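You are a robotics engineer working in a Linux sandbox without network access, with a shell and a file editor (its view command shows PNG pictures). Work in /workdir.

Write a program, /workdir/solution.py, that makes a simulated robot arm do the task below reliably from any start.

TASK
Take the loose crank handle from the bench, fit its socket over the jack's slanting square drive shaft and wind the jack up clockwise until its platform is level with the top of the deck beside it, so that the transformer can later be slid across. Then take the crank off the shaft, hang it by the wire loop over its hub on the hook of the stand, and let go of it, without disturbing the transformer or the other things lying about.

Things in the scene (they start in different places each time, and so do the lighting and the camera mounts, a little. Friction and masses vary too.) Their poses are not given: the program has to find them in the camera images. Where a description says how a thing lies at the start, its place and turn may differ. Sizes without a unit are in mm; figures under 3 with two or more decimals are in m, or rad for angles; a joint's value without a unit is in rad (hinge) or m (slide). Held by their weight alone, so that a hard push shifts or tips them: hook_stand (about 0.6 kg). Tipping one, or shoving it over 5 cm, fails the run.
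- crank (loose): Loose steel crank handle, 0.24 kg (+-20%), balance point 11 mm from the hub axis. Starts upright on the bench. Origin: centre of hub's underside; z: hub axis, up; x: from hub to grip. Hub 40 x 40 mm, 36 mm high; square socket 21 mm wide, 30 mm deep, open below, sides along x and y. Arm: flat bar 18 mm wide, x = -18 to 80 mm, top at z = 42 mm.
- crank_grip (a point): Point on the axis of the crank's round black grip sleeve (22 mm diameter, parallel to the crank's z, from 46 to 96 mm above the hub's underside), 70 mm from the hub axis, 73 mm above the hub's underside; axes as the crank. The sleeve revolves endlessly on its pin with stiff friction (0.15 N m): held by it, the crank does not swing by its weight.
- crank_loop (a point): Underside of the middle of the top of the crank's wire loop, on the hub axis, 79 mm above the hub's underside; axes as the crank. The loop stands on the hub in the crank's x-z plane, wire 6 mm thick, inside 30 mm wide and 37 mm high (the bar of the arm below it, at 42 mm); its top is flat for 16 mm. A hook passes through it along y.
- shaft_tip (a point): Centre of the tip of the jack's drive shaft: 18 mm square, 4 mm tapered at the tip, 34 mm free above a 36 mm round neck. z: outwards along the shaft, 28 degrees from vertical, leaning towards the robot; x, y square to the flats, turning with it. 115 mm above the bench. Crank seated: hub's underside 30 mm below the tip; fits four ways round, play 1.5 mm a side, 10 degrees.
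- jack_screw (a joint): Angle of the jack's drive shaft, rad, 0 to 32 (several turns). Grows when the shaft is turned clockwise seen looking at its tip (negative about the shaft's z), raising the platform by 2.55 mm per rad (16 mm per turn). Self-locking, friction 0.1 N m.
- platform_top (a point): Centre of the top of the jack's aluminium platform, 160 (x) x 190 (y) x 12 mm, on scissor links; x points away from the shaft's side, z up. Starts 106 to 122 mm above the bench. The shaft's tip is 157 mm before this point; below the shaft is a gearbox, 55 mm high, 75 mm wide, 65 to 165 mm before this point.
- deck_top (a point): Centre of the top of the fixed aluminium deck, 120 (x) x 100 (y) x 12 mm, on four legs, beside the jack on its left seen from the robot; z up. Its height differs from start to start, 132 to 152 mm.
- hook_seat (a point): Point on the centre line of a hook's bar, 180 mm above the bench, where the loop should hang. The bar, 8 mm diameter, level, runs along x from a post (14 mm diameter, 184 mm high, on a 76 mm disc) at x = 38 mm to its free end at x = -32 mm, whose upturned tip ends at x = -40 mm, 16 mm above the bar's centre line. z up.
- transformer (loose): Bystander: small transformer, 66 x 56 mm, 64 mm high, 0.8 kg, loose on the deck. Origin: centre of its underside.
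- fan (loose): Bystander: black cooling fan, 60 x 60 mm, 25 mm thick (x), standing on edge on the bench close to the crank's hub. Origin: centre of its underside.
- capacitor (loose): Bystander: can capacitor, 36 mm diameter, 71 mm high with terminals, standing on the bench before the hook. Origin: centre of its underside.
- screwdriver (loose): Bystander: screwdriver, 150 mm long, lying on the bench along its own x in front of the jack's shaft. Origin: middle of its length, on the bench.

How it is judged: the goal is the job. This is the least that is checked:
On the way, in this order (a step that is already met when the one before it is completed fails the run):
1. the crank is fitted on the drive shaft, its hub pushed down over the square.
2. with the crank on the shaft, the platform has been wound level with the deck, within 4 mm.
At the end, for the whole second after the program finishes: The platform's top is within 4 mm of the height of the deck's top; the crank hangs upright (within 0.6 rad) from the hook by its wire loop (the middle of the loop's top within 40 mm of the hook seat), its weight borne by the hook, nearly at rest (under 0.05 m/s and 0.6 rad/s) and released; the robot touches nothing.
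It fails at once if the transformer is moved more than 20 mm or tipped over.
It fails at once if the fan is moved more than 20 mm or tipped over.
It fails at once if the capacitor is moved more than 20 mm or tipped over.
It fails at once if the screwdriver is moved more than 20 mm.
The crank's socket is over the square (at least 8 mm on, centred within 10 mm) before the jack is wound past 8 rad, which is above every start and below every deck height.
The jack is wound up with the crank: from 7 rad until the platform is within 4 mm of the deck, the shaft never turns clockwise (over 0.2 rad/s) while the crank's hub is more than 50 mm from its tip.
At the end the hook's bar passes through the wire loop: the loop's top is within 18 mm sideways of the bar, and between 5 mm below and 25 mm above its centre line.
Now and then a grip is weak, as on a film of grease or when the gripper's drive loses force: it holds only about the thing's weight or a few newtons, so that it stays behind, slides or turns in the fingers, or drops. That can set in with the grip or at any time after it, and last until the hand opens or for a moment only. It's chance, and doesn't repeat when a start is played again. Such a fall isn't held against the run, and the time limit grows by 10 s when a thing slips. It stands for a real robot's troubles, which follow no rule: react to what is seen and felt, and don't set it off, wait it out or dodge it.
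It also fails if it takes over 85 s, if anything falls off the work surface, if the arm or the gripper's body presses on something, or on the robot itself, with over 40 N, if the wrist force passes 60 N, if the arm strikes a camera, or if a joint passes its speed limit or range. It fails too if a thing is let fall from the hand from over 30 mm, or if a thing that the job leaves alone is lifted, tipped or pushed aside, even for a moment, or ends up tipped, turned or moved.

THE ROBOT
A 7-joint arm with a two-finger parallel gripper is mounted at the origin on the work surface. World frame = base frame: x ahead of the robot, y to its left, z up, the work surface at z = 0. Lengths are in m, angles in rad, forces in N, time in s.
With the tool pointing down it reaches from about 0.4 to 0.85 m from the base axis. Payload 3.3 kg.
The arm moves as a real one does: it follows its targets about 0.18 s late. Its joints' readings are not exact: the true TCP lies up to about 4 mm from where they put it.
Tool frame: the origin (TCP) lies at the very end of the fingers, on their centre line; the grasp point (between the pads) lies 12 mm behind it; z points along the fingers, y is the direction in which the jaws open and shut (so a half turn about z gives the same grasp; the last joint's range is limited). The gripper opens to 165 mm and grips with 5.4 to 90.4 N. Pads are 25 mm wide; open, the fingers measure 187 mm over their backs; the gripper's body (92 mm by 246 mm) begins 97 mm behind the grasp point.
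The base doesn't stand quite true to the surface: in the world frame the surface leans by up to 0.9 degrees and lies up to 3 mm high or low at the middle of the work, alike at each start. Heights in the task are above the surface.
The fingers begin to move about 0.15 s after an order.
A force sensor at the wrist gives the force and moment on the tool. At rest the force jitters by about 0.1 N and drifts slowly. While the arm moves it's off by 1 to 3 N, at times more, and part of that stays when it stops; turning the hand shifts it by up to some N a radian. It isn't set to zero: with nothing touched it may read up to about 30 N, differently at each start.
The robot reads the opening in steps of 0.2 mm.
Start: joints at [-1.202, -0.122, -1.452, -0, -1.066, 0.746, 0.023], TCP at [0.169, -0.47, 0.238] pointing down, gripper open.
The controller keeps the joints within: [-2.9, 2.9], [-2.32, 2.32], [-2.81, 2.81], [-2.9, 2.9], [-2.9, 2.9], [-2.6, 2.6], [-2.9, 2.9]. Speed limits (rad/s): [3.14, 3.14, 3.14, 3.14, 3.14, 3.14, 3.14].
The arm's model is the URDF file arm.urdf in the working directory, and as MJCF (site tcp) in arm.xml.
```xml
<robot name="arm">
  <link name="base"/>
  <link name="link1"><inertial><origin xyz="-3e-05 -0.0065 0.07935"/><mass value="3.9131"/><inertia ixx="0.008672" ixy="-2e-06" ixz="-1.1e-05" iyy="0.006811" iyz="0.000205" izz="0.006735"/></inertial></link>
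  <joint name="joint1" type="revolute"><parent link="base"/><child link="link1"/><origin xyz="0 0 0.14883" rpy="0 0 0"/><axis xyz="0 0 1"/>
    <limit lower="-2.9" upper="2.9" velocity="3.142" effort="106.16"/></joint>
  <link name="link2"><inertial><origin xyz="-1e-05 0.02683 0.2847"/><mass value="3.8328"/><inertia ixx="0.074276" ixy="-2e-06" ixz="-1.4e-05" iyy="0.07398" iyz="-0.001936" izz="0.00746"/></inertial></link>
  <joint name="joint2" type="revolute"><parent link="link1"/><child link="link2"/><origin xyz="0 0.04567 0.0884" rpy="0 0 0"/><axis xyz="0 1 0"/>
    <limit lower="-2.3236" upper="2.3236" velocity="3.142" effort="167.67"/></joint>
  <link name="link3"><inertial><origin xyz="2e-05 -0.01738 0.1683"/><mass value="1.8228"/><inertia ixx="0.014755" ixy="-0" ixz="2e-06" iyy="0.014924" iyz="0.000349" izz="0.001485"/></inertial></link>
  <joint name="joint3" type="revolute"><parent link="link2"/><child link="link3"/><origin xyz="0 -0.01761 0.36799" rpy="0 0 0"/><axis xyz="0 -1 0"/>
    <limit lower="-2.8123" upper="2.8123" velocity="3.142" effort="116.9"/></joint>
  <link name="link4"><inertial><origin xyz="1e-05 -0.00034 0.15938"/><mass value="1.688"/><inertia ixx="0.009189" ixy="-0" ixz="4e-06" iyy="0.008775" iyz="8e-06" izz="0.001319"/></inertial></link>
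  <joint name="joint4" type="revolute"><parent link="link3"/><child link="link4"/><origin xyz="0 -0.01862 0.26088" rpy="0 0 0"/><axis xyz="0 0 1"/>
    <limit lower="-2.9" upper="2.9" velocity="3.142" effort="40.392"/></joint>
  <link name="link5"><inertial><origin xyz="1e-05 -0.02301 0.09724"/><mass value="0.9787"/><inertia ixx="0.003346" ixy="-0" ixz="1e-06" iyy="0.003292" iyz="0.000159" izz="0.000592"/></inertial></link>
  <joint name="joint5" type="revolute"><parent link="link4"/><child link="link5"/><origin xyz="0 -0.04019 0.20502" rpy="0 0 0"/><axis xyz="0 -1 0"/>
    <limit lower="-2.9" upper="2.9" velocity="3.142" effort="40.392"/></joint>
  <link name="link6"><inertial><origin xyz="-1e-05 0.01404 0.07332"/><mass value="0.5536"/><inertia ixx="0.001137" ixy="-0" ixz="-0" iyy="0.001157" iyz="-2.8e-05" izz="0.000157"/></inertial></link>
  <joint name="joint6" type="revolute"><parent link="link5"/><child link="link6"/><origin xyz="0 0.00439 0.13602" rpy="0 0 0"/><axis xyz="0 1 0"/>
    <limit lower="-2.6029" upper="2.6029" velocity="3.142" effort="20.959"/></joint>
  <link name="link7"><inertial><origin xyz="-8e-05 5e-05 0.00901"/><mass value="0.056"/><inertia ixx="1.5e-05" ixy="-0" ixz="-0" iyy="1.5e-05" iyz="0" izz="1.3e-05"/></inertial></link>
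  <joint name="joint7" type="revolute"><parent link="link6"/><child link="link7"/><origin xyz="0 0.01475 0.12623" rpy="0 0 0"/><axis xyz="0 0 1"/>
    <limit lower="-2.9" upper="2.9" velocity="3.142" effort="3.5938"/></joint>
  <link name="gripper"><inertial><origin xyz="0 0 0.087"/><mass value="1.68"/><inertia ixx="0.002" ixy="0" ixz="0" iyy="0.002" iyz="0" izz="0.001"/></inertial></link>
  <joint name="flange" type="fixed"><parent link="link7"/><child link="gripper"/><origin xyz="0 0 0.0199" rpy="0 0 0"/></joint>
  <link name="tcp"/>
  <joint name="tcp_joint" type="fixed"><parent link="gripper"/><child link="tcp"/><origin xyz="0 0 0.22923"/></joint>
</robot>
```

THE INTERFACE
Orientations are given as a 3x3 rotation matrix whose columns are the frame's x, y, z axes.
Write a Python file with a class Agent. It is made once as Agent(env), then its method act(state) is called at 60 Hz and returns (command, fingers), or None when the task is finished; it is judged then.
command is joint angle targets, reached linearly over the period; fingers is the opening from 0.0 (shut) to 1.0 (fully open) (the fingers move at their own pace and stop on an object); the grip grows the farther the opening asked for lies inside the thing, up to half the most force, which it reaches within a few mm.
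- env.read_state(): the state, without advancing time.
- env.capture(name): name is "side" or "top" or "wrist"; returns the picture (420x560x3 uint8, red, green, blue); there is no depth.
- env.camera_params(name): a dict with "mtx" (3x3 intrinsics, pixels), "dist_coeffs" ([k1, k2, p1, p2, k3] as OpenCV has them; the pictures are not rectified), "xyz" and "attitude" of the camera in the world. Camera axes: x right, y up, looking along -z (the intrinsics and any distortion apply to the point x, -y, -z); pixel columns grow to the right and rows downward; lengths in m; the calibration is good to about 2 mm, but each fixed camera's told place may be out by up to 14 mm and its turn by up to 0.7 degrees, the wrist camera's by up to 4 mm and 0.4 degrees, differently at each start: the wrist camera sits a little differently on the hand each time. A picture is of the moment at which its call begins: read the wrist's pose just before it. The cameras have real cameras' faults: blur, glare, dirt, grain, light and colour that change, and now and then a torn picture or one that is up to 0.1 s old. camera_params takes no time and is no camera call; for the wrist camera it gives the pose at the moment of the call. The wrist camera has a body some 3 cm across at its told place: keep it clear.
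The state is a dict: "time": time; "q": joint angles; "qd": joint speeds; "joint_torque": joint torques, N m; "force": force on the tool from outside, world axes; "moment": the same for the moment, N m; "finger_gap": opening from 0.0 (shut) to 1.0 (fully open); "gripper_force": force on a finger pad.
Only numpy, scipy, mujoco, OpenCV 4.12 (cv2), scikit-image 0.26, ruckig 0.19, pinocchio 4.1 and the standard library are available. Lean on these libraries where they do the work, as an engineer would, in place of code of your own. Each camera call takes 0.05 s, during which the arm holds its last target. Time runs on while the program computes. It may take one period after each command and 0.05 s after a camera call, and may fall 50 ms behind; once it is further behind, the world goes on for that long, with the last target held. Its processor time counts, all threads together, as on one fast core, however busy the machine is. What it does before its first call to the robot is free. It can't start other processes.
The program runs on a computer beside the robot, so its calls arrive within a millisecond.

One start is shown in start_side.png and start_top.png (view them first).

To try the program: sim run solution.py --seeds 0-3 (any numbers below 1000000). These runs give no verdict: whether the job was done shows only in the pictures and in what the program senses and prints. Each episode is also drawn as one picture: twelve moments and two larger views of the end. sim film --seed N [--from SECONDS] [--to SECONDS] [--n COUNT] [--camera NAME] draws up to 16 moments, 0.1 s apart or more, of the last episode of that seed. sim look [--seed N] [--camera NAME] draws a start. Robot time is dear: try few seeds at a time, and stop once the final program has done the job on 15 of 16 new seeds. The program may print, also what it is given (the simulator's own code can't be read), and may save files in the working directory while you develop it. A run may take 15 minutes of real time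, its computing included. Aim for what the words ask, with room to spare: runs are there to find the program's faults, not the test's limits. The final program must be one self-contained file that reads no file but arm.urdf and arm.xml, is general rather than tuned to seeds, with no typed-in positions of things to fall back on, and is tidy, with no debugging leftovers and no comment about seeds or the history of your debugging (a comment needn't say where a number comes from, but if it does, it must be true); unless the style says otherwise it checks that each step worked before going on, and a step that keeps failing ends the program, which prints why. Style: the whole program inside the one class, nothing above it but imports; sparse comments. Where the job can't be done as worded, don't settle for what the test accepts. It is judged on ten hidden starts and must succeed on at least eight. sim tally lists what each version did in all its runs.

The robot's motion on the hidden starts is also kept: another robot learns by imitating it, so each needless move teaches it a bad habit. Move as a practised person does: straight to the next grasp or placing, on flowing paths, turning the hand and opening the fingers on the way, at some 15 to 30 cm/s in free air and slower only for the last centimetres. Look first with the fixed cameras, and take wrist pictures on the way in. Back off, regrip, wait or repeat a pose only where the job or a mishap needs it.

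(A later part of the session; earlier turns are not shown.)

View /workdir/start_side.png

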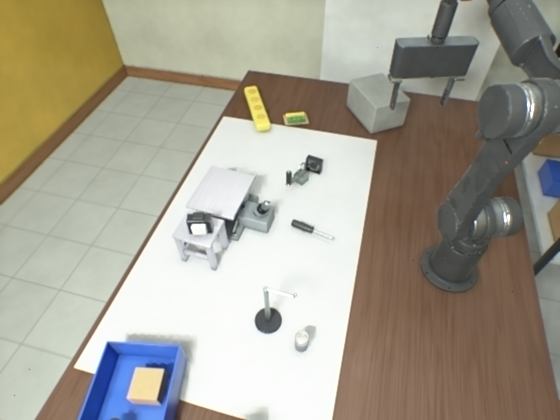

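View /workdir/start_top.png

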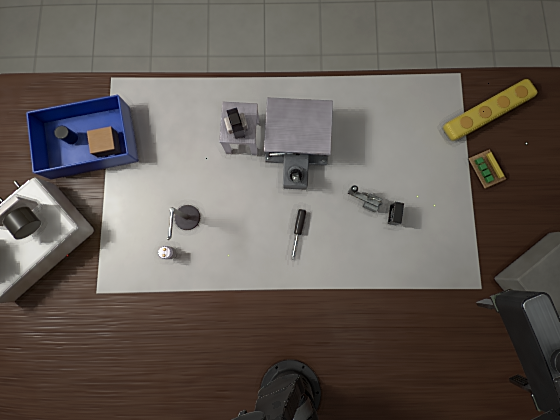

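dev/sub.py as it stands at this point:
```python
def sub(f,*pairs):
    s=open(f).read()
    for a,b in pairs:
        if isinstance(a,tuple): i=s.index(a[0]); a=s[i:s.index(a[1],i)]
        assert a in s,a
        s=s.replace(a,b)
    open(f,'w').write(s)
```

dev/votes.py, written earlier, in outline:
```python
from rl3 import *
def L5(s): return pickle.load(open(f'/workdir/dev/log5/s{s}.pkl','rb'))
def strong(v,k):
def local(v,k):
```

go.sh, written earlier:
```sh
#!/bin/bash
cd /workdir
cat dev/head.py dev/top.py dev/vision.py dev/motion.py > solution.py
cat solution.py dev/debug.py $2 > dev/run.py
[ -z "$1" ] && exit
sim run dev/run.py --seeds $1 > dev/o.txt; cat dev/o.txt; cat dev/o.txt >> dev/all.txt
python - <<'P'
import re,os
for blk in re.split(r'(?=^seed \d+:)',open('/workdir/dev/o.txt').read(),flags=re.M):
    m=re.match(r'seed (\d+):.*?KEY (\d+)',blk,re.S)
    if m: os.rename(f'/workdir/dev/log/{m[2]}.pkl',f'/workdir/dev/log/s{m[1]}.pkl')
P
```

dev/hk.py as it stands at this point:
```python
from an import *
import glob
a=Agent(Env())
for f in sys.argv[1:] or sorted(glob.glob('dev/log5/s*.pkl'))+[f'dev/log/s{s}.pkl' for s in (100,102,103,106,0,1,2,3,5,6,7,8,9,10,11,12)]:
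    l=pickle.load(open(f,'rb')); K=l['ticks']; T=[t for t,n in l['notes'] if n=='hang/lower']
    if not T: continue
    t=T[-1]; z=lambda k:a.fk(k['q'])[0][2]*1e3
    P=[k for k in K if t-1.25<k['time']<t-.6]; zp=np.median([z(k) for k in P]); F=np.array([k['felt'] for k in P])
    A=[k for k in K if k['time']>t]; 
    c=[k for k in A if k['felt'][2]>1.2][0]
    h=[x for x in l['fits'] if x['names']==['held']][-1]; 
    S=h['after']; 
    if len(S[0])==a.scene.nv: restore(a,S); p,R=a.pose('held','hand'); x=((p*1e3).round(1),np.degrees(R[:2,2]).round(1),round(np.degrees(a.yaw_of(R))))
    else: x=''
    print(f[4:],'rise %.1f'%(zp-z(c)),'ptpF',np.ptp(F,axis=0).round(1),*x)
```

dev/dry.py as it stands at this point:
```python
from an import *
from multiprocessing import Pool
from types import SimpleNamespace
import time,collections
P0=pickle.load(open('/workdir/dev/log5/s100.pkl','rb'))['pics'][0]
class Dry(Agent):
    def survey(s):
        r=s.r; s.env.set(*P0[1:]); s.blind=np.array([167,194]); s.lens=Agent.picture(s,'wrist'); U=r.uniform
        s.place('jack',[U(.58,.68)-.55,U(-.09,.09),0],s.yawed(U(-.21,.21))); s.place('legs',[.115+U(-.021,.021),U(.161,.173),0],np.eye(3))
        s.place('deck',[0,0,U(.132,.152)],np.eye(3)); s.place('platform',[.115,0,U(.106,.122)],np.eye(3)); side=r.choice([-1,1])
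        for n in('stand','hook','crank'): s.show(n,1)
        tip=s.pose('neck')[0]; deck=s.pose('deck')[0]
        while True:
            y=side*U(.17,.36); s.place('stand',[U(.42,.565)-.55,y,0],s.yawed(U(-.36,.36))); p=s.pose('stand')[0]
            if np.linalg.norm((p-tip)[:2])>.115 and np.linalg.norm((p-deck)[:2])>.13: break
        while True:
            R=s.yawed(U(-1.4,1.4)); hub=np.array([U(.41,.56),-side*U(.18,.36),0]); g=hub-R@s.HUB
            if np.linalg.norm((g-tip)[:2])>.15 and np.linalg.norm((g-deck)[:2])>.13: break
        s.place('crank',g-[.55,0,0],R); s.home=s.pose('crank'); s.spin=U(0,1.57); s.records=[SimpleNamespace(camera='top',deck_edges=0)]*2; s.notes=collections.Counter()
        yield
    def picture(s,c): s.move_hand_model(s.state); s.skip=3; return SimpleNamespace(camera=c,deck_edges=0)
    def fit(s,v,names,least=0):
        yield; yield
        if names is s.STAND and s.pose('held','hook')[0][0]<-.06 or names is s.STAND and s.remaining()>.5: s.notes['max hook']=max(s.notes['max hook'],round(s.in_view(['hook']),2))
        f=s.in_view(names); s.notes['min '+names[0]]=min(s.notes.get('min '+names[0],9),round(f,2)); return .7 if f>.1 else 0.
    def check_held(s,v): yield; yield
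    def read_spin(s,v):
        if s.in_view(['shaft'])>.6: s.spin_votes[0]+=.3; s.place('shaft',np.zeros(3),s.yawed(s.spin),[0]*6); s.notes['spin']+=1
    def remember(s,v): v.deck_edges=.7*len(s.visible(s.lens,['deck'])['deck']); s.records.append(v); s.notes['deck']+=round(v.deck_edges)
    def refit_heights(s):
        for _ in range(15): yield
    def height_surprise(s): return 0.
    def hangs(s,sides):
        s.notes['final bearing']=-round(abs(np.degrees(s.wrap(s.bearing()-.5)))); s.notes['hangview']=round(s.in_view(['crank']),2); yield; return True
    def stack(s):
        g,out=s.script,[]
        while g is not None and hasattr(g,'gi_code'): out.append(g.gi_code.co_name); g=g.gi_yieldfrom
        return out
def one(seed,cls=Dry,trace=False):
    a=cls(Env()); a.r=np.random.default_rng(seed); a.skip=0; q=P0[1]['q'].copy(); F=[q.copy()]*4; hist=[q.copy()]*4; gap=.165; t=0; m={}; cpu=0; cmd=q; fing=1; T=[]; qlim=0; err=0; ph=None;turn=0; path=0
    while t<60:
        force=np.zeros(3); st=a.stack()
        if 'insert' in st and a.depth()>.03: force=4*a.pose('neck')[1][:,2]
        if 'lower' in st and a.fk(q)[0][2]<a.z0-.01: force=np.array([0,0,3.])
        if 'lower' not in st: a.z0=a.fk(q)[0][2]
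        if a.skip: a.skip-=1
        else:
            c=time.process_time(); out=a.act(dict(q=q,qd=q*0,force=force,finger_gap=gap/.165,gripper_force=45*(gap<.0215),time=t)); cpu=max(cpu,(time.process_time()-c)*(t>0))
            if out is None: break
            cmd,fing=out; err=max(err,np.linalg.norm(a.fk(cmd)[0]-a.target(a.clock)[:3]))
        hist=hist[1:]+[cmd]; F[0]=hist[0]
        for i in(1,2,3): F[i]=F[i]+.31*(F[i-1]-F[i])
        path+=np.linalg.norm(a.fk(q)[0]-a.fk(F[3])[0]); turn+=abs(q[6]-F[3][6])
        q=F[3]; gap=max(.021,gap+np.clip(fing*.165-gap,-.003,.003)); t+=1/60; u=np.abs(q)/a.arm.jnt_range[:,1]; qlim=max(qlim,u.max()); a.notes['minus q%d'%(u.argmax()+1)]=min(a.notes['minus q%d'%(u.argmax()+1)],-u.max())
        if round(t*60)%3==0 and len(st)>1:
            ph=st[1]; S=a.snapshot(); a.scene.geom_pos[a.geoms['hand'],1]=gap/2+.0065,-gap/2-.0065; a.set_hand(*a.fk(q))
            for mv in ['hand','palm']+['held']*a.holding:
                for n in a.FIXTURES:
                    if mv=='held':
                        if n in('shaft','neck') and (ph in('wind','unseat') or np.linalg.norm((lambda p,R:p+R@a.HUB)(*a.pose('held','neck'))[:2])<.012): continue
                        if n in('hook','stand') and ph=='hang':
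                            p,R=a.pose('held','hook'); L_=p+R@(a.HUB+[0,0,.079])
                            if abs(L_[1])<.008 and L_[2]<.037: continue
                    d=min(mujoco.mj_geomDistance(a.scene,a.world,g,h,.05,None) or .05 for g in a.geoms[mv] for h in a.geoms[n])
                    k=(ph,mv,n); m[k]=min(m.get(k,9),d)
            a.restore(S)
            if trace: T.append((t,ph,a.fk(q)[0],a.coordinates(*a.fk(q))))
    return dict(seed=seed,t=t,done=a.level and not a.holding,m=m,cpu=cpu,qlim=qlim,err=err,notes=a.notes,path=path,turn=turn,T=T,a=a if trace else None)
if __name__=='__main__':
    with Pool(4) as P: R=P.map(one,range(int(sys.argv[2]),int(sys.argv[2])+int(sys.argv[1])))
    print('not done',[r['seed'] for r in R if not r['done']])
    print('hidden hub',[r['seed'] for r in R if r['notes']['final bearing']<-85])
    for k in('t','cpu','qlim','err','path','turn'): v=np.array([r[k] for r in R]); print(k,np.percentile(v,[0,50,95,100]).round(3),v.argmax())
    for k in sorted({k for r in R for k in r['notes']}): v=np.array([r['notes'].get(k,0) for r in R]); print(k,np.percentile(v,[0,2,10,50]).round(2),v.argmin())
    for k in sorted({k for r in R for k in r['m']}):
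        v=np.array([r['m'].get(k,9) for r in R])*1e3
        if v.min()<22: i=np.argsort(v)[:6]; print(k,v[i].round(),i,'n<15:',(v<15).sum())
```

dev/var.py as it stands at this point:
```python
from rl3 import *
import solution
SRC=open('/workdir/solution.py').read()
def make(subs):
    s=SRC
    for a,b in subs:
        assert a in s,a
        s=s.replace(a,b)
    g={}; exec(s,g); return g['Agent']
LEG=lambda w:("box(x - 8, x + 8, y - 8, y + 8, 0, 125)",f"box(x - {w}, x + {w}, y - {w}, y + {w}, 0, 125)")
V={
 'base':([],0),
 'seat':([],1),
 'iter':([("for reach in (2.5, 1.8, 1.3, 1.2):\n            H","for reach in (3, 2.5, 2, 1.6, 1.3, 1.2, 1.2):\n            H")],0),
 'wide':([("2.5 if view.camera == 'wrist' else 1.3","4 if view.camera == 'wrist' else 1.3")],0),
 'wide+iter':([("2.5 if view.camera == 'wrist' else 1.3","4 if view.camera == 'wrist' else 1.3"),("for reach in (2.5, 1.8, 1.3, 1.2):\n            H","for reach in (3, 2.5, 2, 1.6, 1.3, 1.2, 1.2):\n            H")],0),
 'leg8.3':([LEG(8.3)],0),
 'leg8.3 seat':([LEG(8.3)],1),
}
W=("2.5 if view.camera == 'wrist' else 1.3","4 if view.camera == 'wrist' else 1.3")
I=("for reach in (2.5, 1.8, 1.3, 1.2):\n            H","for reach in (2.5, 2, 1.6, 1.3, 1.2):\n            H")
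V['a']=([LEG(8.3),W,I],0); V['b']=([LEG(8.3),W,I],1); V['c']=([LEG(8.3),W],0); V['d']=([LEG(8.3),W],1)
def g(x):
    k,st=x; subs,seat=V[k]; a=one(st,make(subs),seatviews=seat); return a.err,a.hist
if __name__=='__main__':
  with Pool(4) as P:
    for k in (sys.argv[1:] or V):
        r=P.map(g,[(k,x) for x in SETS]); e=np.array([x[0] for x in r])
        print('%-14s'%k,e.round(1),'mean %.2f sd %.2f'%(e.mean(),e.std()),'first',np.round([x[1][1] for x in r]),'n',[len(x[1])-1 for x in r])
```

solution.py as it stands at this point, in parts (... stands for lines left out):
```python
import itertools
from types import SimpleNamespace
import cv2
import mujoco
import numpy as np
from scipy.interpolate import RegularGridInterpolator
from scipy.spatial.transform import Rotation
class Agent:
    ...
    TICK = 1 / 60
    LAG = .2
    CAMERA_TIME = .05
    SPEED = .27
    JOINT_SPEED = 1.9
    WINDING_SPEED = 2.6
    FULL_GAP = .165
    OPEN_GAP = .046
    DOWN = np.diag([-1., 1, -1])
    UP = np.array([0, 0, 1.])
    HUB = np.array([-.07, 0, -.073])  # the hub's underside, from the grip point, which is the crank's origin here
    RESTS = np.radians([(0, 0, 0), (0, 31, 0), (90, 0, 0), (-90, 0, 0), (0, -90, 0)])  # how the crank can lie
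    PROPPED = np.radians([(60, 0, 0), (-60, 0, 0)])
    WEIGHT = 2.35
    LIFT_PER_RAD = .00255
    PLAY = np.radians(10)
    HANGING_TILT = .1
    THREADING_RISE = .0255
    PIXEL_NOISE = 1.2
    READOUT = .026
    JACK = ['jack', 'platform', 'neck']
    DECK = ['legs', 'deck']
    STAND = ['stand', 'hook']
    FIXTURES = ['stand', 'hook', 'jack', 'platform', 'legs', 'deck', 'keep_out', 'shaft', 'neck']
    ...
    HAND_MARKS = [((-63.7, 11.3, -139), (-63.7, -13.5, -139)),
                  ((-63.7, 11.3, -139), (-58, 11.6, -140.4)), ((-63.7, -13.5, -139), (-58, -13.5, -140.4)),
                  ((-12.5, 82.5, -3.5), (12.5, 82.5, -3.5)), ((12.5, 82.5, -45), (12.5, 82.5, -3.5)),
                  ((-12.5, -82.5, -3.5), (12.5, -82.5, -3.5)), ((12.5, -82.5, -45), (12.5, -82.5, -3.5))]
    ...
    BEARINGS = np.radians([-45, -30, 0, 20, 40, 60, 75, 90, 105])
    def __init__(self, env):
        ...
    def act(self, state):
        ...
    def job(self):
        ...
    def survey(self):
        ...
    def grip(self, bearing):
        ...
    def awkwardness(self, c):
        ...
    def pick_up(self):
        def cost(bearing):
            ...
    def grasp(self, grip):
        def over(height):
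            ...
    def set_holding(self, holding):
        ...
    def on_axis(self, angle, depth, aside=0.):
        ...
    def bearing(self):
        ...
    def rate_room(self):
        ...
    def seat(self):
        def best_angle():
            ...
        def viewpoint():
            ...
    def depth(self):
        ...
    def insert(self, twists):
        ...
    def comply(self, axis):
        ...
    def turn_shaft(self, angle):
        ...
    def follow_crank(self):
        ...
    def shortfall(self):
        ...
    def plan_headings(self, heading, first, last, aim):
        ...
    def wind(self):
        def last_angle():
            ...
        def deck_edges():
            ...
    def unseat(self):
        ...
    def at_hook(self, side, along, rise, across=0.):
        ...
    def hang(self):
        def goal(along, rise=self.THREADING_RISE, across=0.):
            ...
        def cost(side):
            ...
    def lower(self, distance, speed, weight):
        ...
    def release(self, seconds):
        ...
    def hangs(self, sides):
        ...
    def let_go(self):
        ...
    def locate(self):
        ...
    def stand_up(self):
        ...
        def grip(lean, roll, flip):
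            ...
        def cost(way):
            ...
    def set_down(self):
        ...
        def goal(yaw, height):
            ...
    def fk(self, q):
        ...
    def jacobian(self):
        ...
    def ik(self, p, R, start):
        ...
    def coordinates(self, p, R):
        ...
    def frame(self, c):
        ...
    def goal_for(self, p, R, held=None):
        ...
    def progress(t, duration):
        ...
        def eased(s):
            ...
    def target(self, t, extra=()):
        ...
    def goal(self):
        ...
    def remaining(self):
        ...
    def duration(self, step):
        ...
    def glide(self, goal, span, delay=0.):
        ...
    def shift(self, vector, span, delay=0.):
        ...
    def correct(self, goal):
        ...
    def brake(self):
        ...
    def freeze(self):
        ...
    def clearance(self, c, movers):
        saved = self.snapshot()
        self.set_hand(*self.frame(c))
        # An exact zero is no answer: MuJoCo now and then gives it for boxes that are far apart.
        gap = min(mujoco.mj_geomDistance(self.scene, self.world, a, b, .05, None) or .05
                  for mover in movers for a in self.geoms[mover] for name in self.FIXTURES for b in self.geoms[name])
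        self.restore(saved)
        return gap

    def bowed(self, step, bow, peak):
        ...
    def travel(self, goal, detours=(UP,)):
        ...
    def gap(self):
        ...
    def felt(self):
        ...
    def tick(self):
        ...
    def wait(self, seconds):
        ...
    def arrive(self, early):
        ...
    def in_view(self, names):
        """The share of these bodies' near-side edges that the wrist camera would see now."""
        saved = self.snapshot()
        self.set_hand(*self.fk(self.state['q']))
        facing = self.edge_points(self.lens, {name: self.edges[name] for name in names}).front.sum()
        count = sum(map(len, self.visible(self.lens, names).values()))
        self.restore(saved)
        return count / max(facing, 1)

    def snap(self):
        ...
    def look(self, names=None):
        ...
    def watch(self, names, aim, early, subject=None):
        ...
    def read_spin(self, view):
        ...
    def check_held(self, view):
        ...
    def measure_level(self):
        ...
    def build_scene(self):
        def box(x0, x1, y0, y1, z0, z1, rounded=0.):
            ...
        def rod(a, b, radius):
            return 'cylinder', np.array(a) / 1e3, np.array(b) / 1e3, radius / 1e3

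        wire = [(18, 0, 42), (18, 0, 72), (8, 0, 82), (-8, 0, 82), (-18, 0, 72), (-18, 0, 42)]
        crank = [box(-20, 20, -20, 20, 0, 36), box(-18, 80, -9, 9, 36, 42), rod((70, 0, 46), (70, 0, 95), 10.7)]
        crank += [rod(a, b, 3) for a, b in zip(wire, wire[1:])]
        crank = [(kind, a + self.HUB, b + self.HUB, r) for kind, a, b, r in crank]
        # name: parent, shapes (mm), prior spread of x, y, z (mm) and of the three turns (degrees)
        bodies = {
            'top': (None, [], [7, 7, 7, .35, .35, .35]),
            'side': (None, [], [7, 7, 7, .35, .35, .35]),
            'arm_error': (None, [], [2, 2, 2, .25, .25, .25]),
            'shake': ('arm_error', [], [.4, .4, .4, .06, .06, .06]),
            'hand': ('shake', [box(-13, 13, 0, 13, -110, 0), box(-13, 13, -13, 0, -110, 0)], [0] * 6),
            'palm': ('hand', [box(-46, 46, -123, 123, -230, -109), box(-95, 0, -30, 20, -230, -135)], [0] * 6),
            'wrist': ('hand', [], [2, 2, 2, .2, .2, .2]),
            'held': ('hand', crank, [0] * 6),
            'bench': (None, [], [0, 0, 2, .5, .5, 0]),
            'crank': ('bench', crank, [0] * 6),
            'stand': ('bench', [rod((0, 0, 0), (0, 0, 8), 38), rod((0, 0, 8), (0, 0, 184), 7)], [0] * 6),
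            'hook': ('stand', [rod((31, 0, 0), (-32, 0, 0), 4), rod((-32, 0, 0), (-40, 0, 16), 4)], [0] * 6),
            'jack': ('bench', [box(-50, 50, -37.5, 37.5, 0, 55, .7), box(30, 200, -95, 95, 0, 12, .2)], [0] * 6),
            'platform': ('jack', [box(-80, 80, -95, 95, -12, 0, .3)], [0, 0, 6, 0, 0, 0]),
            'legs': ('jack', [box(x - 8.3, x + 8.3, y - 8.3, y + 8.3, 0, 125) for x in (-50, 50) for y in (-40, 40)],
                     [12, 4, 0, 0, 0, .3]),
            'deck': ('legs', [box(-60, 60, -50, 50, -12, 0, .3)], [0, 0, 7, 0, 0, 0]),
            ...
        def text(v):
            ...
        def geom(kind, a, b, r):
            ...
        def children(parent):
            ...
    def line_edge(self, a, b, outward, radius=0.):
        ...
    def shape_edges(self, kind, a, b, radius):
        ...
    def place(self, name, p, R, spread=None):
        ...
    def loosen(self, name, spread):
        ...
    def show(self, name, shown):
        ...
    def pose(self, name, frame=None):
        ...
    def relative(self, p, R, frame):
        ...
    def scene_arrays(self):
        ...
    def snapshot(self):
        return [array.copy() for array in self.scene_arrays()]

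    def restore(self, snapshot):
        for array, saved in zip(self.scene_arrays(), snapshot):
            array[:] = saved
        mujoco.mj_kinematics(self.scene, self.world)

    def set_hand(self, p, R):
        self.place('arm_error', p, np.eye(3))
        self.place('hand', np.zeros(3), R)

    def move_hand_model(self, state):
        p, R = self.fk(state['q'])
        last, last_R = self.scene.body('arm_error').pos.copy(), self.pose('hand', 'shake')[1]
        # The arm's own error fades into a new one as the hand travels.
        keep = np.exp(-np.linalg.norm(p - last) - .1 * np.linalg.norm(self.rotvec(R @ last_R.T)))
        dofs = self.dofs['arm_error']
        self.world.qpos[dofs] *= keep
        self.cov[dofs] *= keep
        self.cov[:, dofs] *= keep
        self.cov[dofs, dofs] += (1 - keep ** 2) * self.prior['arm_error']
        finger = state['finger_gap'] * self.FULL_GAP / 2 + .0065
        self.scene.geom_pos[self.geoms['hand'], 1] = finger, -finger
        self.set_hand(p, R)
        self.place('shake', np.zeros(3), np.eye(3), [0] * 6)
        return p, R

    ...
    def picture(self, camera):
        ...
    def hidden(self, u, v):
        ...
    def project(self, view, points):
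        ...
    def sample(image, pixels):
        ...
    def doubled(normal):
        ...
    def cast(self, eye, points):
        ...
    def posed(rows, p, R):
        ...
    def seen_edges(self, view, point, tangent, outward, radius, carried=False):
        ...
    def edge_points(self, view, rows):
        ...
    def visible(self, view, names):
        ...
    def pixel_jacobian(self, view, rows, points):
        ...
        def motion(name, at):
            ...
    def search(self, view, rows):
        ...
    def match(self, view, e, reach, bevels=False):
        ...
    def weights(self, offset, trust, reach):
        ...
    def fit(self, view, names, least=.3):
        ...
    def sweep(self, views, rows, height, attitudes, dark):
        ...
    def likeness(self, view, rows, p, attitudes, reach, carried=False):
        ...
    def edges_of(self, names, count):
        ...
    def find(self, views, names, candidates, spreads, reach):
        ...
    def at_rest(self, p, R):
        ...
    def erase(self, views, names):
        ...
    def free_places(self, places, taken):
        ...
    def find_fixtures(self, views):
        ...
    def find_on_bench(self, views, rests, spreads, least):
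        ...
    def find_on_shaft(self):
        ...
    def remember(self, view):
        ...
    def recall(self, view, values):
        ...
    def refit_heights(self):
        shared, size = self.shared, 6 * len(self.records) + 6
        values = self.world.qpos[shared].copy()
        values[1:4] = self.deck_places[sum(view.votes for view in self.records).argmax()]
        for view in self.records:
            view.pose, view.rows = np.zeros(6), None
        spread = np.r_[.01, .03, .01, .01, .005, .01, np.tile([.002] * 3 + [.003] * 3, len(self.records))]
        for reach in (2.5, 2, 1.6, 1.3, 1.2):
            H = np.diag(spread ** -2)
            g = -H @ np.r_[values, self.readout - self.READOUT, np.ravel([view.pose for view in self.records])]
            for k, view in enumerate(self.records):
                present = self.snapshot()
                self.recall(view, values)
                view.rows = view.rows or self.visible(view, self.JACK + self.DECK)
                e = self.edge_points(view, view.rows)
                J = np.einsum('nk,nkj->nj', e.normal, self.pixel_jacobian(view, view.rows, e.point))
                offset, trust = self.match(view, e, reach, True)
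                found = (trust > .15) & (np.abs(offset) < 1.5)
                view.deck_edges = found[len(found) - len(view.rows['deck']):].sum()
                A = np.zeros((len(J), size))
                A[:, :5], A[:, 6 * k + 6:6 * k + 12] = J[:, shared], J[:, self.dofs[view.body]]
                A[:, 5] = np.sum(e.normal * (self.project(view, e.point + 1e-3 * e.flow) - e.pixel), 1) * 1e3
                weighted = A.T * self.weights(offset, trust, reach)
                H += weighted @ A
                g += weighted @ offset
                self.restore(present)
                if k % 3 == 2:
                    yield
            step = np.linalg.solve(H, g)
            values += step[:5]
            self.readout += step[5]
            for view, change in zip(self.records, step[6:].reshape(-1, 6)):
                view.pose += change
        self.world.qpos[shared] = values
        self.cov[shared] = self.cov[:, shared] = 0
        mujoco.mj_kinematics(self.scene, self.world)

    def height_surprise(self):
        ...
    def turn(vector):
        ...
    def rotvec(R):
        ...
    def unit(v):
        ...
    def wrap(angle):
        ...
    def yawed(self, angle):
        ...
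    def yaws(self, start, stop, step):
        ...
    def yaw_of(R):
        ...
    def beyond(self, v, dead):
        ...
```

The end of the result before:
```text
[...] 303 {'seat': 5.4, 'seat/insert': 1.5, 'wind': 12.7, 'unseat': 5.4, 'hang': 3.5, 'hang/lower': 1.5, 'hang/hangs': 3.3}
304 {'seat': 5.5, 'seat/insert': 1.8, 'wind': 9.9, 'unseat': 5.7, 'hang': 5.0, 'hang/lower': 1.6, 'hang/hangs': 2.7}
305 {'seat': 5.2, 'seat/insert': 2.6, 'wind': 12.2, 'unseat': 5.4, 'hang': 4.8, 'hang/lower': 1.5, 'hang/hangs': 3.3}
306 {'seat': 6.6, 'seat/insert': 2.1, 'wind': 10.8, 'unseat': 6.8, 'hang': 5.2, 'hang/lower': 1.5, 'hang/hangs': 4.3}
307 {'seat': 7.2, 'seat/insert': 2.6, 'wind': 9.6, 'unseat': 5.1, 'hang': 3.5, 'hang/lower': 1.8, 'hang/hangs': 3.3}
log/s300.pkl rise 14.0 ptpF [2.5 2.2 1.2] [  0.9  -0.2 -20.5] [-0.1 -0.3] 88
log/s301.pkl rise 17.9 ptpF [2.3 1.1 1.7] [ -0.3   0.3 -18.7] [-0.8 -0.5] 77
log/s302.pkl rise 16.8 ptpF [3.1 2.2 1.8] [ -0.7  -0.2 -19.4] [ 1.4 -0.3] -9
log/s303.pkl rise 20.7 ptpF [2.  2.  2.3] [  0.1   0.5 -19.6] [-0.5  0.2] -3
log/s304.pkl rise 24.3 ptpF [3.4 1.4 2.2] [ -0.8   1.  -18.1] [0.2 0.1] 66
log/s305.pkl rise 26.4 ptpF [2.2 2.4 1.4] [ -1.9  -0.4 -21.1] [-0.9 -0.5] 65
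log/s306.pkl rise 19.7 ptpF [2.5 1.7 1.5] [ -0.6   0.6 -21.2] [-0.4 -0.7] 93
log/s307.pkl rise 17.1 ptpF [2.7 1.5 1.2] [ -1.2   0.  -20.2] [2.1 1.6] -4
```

```bash
cd /workdir/dev && export OPENBLAS_NUM_THREADS=1; sed -i "s/A=\[k for k in K if k\['time'\]>t\]/A=[k for k in K if k['time']>t+.04]/; s/print(f\[4:\],/e=[k for k in A if k['time']>c['time']+.15][0]; print(f[4:],'F',e['felt'].round(1),/" hk.py; python hk.py dev/log/s30{0..7}.pkl dev/log/s{8,204,102,107}.pkl; python - <<'E'
from dry import *
class D(Dry):
    def clearance(s,c,m):
        g=super().clearance(c,m)
        if 'hand'==m[0] and g<.025: print(c.round(3),round(g,3))
        return g
r=one(2094,D,True); a=r['a']
for n in('jack','stand','crank','deck'): print(n,a.pose(n)[0].round(3),np.degrees(a.yaw_of(a.pose(n)[1])).round())
l=L(302); t=[t for t,n in l['notes'] if n=='hang/lower'][0]; ticks(l,t-2,t+.5,5); fits(l)
E
```

```text
log/s300.pkl F [-0.3  0.   1. ] rise 14.0 ptpF [2.5 2.2 1.2] [  0.9  -0.2 -20.5] [-0.1 -0.3] 88
log/s301.pkl F [0.  0.2 4.4] rise 17.9 ptpF [2.3 1.1 1.7] [ -0.3   0.3 -18.7] [-0.8 -0.5] 77
log/s302.pkl F [-0.1 -1.1  2.8] rise 16.8 ptpF [3.1 2.2 1.8] [ -0.7  -0.2 -19.4] [ 1.4 -0.3] -9
log/s303.pkl F [ 0.2 -1.1  3.2] rise 20.7 ptpF [2.  2.  2.3] [  0.1   0.5 -19.6] [-0.5  0.2] -3
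log/s304.pkl F [-1.   0.3  4.7] rise 24.3 ptpF [3.4 1.4 2.2] [ -0.8   1.  -18.1] [0.2 0.1] 66
log/s305.pkl F [-0.6  0.   4.7] rise 26.4 ptpF [2.2 2.4 1.4] [ -1.9  -0.4 -21.1] [-0.9 -0.5] 65
log/s306.pkl F [-0.1  0.3  5.2] rise 19.7 ptpF [2.5 1.7 1.5] [ -0.6   0.6 -21.2] [-0.4 -0.7] 93
log/s307.pkl F [-0.  -0.5  3.1] rise 17.1 ptpF [2.7 1.5 1.2] [ -1.2   0.  -20.2] [2.1 1.6] -4
log/s8.pkl F [0.4 0.2 4. ] rise 23.1 ptpF [2.  2.8 1.7] [ -0.4  -0.6 -19.3] [ 0.1 -0.3] 65
log/s204.pkl F [-0.2 -0.2  4.2] rise 22.2 ptpF [2.3 1.7 1.5] [ -0.7   0.7 -18.2] [-0.5 -0.4] 84
log/s102.pkl F [-0.1  0.3  3.6] rise 22.5 ptpF [3.4 2.6 1.6] [  0.3  -0.1 -22.6] [-0.4  0.1] -10
log/s107.pkl F [-0.5  0.4  3.6] rise 19.2 ptpF [2.4 1.6 1.5] [  0.5  -0.3 -20.3] [-0.1 -0.5] -23
[ 0.414 -0.082  0.183  0.002  0.001  0.412] 0.012
[0.532 0.104 0.158 0.001 0.    1.198] 0.013
[0.552 0.135 0.153 0.001 0.    1.329] 0.002
[0.571 0.166 0.149 0.    0.    1.459] 0.0
[ 0.414 -0.082  0.211  0.002  0.001  0.412] 0.02
[0.532 0.104 0.169 0.001 0.    1.198] 0.022
[0.552 0.135 0.162 0.001 0.    1.329] 0.003
[0.552 0.135 0.168 0.001 0.    1.329] 0.003
[0.552 0.135 0.16  0.001 0.    1.329] 0.003
[0.552 0.135 0.171 0.001 0.    1.329] 0.003
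[0.532 0.104 0.196 0.001 0.    1.198] 0.023
[0.571 0.166 0.169 0.    0.    1.459] 0.006
[0.552 0.135 0.166 0.001 0.    1.329] 0.003
[0.552 0.135 0.18  0.001 0.    1.329] 0.003
[0.55  0.133 0.198 0.001 0.    1.318] 0.004
[0.552 0.135 0.173 0.001 0.    1.329] 0.003
[0.55  0.133 0.193 0.001 0.    1.319] 0.004
[0.549 0.131 0.218 0.001 0.    1.311] 0.006
[0.55  0.133 0.182 0.001 0.    1.319] 0.004
[0.55  0.132 0.209 0.001 0.    1.315] 0.005
[0.566 0.157 0.214 0.001 0.    1.421] -0.003
[0.569 0.162 0.178 0.001 0.    1.441] -0.0
Stopped: there is no clear path for the hand.
jack [ 0.584 -0.072  0.   ] -3.0
stand [ 0.55  -0.188  0.   ] -8.0
crank [0.614 0.233 0.073] -35.0
deck [0.697 0.091 0.151] -3.0
18.58 hang [404.6  58.6 187.1] F [-1.5 -0.5  0.3] M [-0.53  0.35  0.03] gap 21.1 grip 45
18.72 hang [392.6  85.8 183.5] F [1.1 0.6 0.1] M [-0.57  0.2   0.07] gap 21.1 grip 45
18.80 hang [388.4 100.3 181.7] F [1.2 1.5 1.5] M [-0.52  0.06  0.07] gap 21.1 grip 45
18.93 hang [385.2 116.5 179.5] F [-0.2  0.6 -0.1] M [-0.49 -0.05  0.05] gap 21.1 grip 45
19.02 hang [385.1 121.5 178.4] F [-0.   0.5 -0.3] M [-0.52 -0.11  0.05] gap 21.1 grip 45
19.10 hang [386.  123.6 177.2] F [-0.1  0.6 -0. ] M [-0.55 -0.17  0.04] gap 21.1 grip 45
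19.18 hang [387.4 123.9 176.1] F [-0.3  0.  -0.1] M [-0.56 -0.16  0.05] gap 21.1 grip 45
19.27 hang [389.6 124.1 175.5] F [-0.6 -0.4  0.1] M [-0.55 -0.2   0.04] gap 21.1 grip 45
19.35 hang [392.7 124.6 175.1] F [-0.8 -0.4  0.2] M [-0.57 -0.16  0.04] gap 21.1 grip 45
19.43 hang [397.9 125.7 174.8] F [-1.5  0.  -0.2] M [-0.59 -0.09  0.06] gap 21.1 grip 45
19.52 hang [406.8 127.7 174.9] F [-1.4 -0.1 -0.6] M [-0.55 -0.18  0.05] gap 21.1 grip 45
19.60 hang [416.8 130.  174.9] F [-0.5  0.3  0.6] M [-0.55 -0.17  0.04] gap 21.1 grip 45
19.68 hang [427.5 132.6 174.9] F [-0.6  1.1  1. ] M [-0.55 -0.2   0.05] gap 21.1 grip 45
19.77 hang [438.4 135.2 174.9] F [0.8 0.3 0.3] M [-0.54 -0.24  0.04] gap 21.1 grip 45
19.85 hang [449.  137.8 174.7] F [ 0.3  0.1 -0.3] M [-0.55 -0.23  0.03] gap 21.1 grip 45
19.98 hang [461.6 140.8 174.7] F [1.3 0.3 0.3] M [-0.54 -0.25  0.04] gap 21.1 grip 45
20.07 hang [465.8 141.8 174.6] F [0.5 0.2 0.1] M [-0.53 -0.26  0.03] gap 21.1 grip 45
20.15 hang [468.3 142.4 174.5] F [ 0.8  0.1 -0.2] M [-0.54 -0.26  0.04] gap 21.1 grip 45
20.23 hang [469.3 142.7 173.8] F [ 0.4 -0.   0.2] M [-0.57 -0.24  0.03] gap 21.1 grip 45
20.32 hang [469.7 143.2 173.2] F [-0.2 -0.4  0.8] M [-0.54 -0.2   0.03] gap 21.1 grip 45
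20.40 hang [470.  144.2 170.8] F [-0.4 -0.6  1.4] M [-0.55 -0.21  0.04] gap 21.1 grip 45
20.48 hang [469.7 145.2 166.9] F [-0.3 -0.3  0.7] M [-0.54 -0.22  0.04] gap 21.1 grip 45
20.57 hang [469.1 145.9 163.4] F [-0.5  0.2  0.4] M [-0.53 -0.2   0.05] gap 21.1 grip 45
20.65 ng/lower [468.9 146.3 161.4] F [ 0.3 -0.2 -0.5] M [-0.55 -0.2   0.04] gap 21.1 grip 45
20.73 ng/lower [469.  146.6 160.2] F [ 0.2 -0.3 -0.1] M [-0.54 -0.22  0.04] gap 21.1 grip 45
20.82 ng/lower [469.  146.7 158.9] F [ 0.1 -0.5  0.4] M [-0.55 -0.18  0.05] gap 21.1 grip 45
20.90 hang [469.2 146.7 157.8] F [ 0.1 -0.7  1.9] M [-0.51 -0.19  0.03] gap 21.1 grip 45
20.98 hang [469.3 146.6 156.9] F [ 0.1 -0.6  2.5] M [-0.5  -0.19  0.05] gap 21.1 grip 45
21.07 hang [469.3 146.3 156.9] F [-0.2 -0.9  2.4] M [-0.44 -0.12  0.06] gap 21.1 grip 45
0.08 survey #0 hand 0.88 [ 187.  -549.5  446.2] yaw -160.1 
1.63 pick_up/grasp #3 crank 0.73 [ 608.3 -255.2   69.7] yaw -10.7 
2.00 pick_up/grasp #4 crank 0.74 [ 607.3 -254.7   69.2] yaw -10.6 
3.00 pick_up/grasp #5 crank 0.55 [ 606.5 -255.    70.5] yaw -10.5 
4.62 seat #6 held 0.68 [ -0.   -0.3 -18. ] tilt [ 0.4 -0.6] b 104.2
5.75 seat #7 held 0.77 [ -0.2  -0.5 -18.3] tilt [ 0.4 -0.6] b 104.4
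5.78 seat #7 jack 0.55 [572.   10.8 113.5] yaw 1.6 spin -0.0 votes 0.00
6.10 seat #8 held 0.80 [ -0.3  -0.5 -18.4] tilt [ 0.4 -0.7] b 104.6
6.13 seat #8 jack 0.62 [572.1  10.8 113. ] yaw 1.5 spin -0.0 votes 0.00
6.38 seat #9 held 0.80 [ -0.5  -0.5 -18.6] tilt [ 0.4 -0.7] b 104.8
6.42 seat #9 jack 0.58 [572.1  11.2 113. ] yaw 1.5 spin 0.0 votes 0.25
7.37 seat #10 held 0.77 [ -0.6  -0.5 -18.7] tilt [ 0.3 -0.9] b 104.8
7.40 seat #10 jack 0.76 [572.3  10.6 113.3] yaw 80.9 spin 78.0 votes 0.43
9.53 seat #11 held 0.78 [ -0.6  -0.5 -18.9] tilt [-0.1 -0.6] b 104.9
9.65 wind #12 jack 0.75 [572.3  10.5 113.2] yaw 80.9 spin 78.0 votes 0.00
10.00 wind #13 jack 0.73 [572.2  10.5 113.5] yaw 80.8 spin 77.9 votes 0.00
10.35 wind #14 jack 0.66 [572.1  10.5 113.6] yaw 54.6 spin 49.6 votes 0.00
10.70 wind #15 jack 0.78 [571.8  10.8 113.7] yaw 10.5 spin 7.9 votes 0.00
11.05 wind #16 jack 0.79 [571.9  10.7 113.6] yaw -34.9 spin -33.1 votes 0.00
12.40 wind #17 jack 0.55 [572.3   9.7 113.8] yaw 138.9 spin 140.9 votes 0.00
12.75 wind #18 jack 0.84 [572.1   9.4 113.4] yaw 96.8 spin 96.0 votes 0.00
17.55 unseat #20 held 0.65 [ -0.7  -0.4 -18.6] tilt [ 0.1 -1.3] b -8.4
18.73 hang #21 held 0.75 [ -0.8  -0.3 -19.1] tilt [ 1.  -0.5] b -8.8
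18.77 hang #21 stand 0.61 [454.1 209.5 178.1] yaw 13.4 
18.88 hang #22 held 0.81 [ -0.7  -0.2 -19.3] tilt [ 1.4 -0.3] b -8.8
18.92 hang #22 stand 0.74 [454.5 209.6 177.7] yaw 13.3 
19.93 hang #23 held 0.63 [ -0.7  -0.2 -19.4] tilt [ 1.4 -0.3] b -8.7
19.97 hang #23 stand 0.58 [454.2 209.6 177.9] yaw 13.4 
22.73 hang/hangs #24 crank 0.74 [469.1 144.  172.4] yaw -75.9 
22.90 hang/hangs #25 crank 0.77 [469.2 143.9 173.5] yaw -75.6
```

```bash
cd /workdir/dev && export OPENBLAS_NUM_THREADS=1; python - <<'E'
from sub import sub
sub('vision.py',
("""    def set_hand(self, p, R):
""","""    def set_hand(self, p, R, gap):
        self.scene.geom_pos[self.geoms['hand'], 1] = gap / 2 + .0065, -gap / 2 - .0065
"""),
("""        finger = state['finger_gap'] * self.FULL_GAP / 2 + .0065
        self.scene.geom_pos[self.geoms['hand'], 1] = finger, -finger
        self.set_hand(p, R)
""","""        self.set_hand(p, R, state['finger_gap'] * self.FULL_GAP)
"""))
sub('motion.py',("self.set_hand(*self.frame(c))","self.set_hand(*self.frame(c), .022 if self.holding else self.OPEN_GAP)"),("self.set_hand(*self.fk(self.state['q']))","self.set_hand(*self.fk(self.state['q']), self.gap())"))
sub('dry.py',("a.set_hand(*a.fk(q))","a.set_hand(*a.fk(q),gap)"))
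sub('votes.py',("8:.4}","8:.4,300:.2,301:-1.5,302:-.1,303:-1.9,304:.7,305:-1.3,306:-1.5,307:-.7}"))
E
cp log/s30?.pkl log5/; ./go.sh; cat > var2.py <<'E'
from votes import *
SRC=open('/workdir/solution.py').read()
def make(subs):
    s=SRC
    for a,b in subs:
        assert a in s,a
        s=s.replace(a,b)
    g={}; exec(s,g); return g['Agent']
LEG=lambda w:("x - 8.3, x + 8.3, y - 8.3, y + 8.3",f"x - {w}, x + {w}, y - {w}, y + {w}")
V={'base':([],0),'seat':([],1),'leg8.5':([LEG(8.5)],0),'leg8.5 seat':([LEG(8.5)],1),'pose1':([("[.002] * 3 + [.003] * 3","[.004] * 3 + [.006] * 3")],0),
'deck.15':([("box(-60, 60, -50, 50, -12, 0, .3)","box(-60, 60, -50, 50, -12, 0, .1)")],0)}
def g(x):
    k,st=x; subs,seat=V[k]; return one(st,make(subs),seatviews=seat).err
with Pool(4) as P:
    print([s for _,s in SETS])
    for k in V:
        e=np.array(P.map(g,[(k,x) for x in SETS])); print('%-12s'%k,e.round(1),'mean %.2f sd %.2f'%(e.mean(),e.std()))
E
python var2.py
```

```text
[1, 2, 3, 6, 7, 8, 9, 10, 11, 12, 3, 4, 5, 6, 7, 13, 14, 15, 100, 101, 102, 103, 104, 105, 107, 204, 8, 300, 301, 302, 303, 304, 305, 306, 307]
base         [ 0.7  0.1  0.6  0.1 -1.1 -0.4 -0.1  0.2 -0.4  0.4  0.4  0.7 -0.3  0.8 -0.3  0.3  0.6  0.3 -0.2  0.3 -0.8 -0.   0.4  0.2 -0.2  2.2 -0.7 -0.6  1.1  0.1  1.5  2.6  0.8  1.2  0.4] mean 0.30 sd 0.76
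seat         [ 0.4  0.1  0.6  0.1 -1.2 -0.6 -0.1  0.2 -0.4  0.3  0.4  0.7 -0.4  0.8 -0.9  0.1  0.5  0.3 -0.2  0.3 -0.8 -0.2  0.3  0.2 -0.3  2.1 -0.7 -0.6  1.1 -0.2  1.5  2.7  0.8  1.2  0.4] mean 0.24 sd 0.81
leg8.5       [ 0.5 -0.1  0.3  0.3 -1.4 -0.9 -0.6 -0.2 -0.7  0.   0.1  0.3 -0.5  0.9 -0.6 -0.1  0.5 -0.1 -0.9 -0.7 -1.6 -0.4 -0.   0.7 -0.6  2.2 -1.  -1.   0.6 -0.3  1.3  1.4  0.4  0.7 -0.1] mean -0.04 sd 0.80
leg8.5 seat  [ 0.2 -0.1  0.3  0.3 -1.7 -1.  -0.6 -0.3 -0.7 -0.8  0.1  0.3 -0.6  0.9 -0.9 -0.3  0.5 -0.1 -0.9 -0.7 -1.6 -0.6 -0.1  0.7 -0.6  2.  -1.1 -1.   0.6 -0.6  1.3  1.6  0.4  0.7 -0.1] mean -0.13 sd 0.83
pose1        [ 0.6 -0.1  0.3  0.2 -1.2 -0.2  0.   0.2 -0.2  0.4  0.2  0.6 -0.4  1.3 -0.5  0.1  0.4  0.3 -0.1  0.  -1.2  0.2  0.4  0.1 -0.2  2.1 -0.4 -0.5  1.1  0.2  1.4  2.8  0.8  1.   0.1] mean 0.29 sd 0.79
deck.15      [ 0.8  0.5  0.4  0.6 -1.2 -0.6  0.   0.1 -0.6 -0.   0.5  0.9 -0.5  1.6 -0.4 -0.   0.6 -0.  -0.2  0.3 -1.3 -0.5  0.1  0.2 -0.4  2.2 -0.9 -0.6  1.7 -0.1  1.3  1.8  0.7  1.6  0.4] mean 0.26 sd 0.85
```

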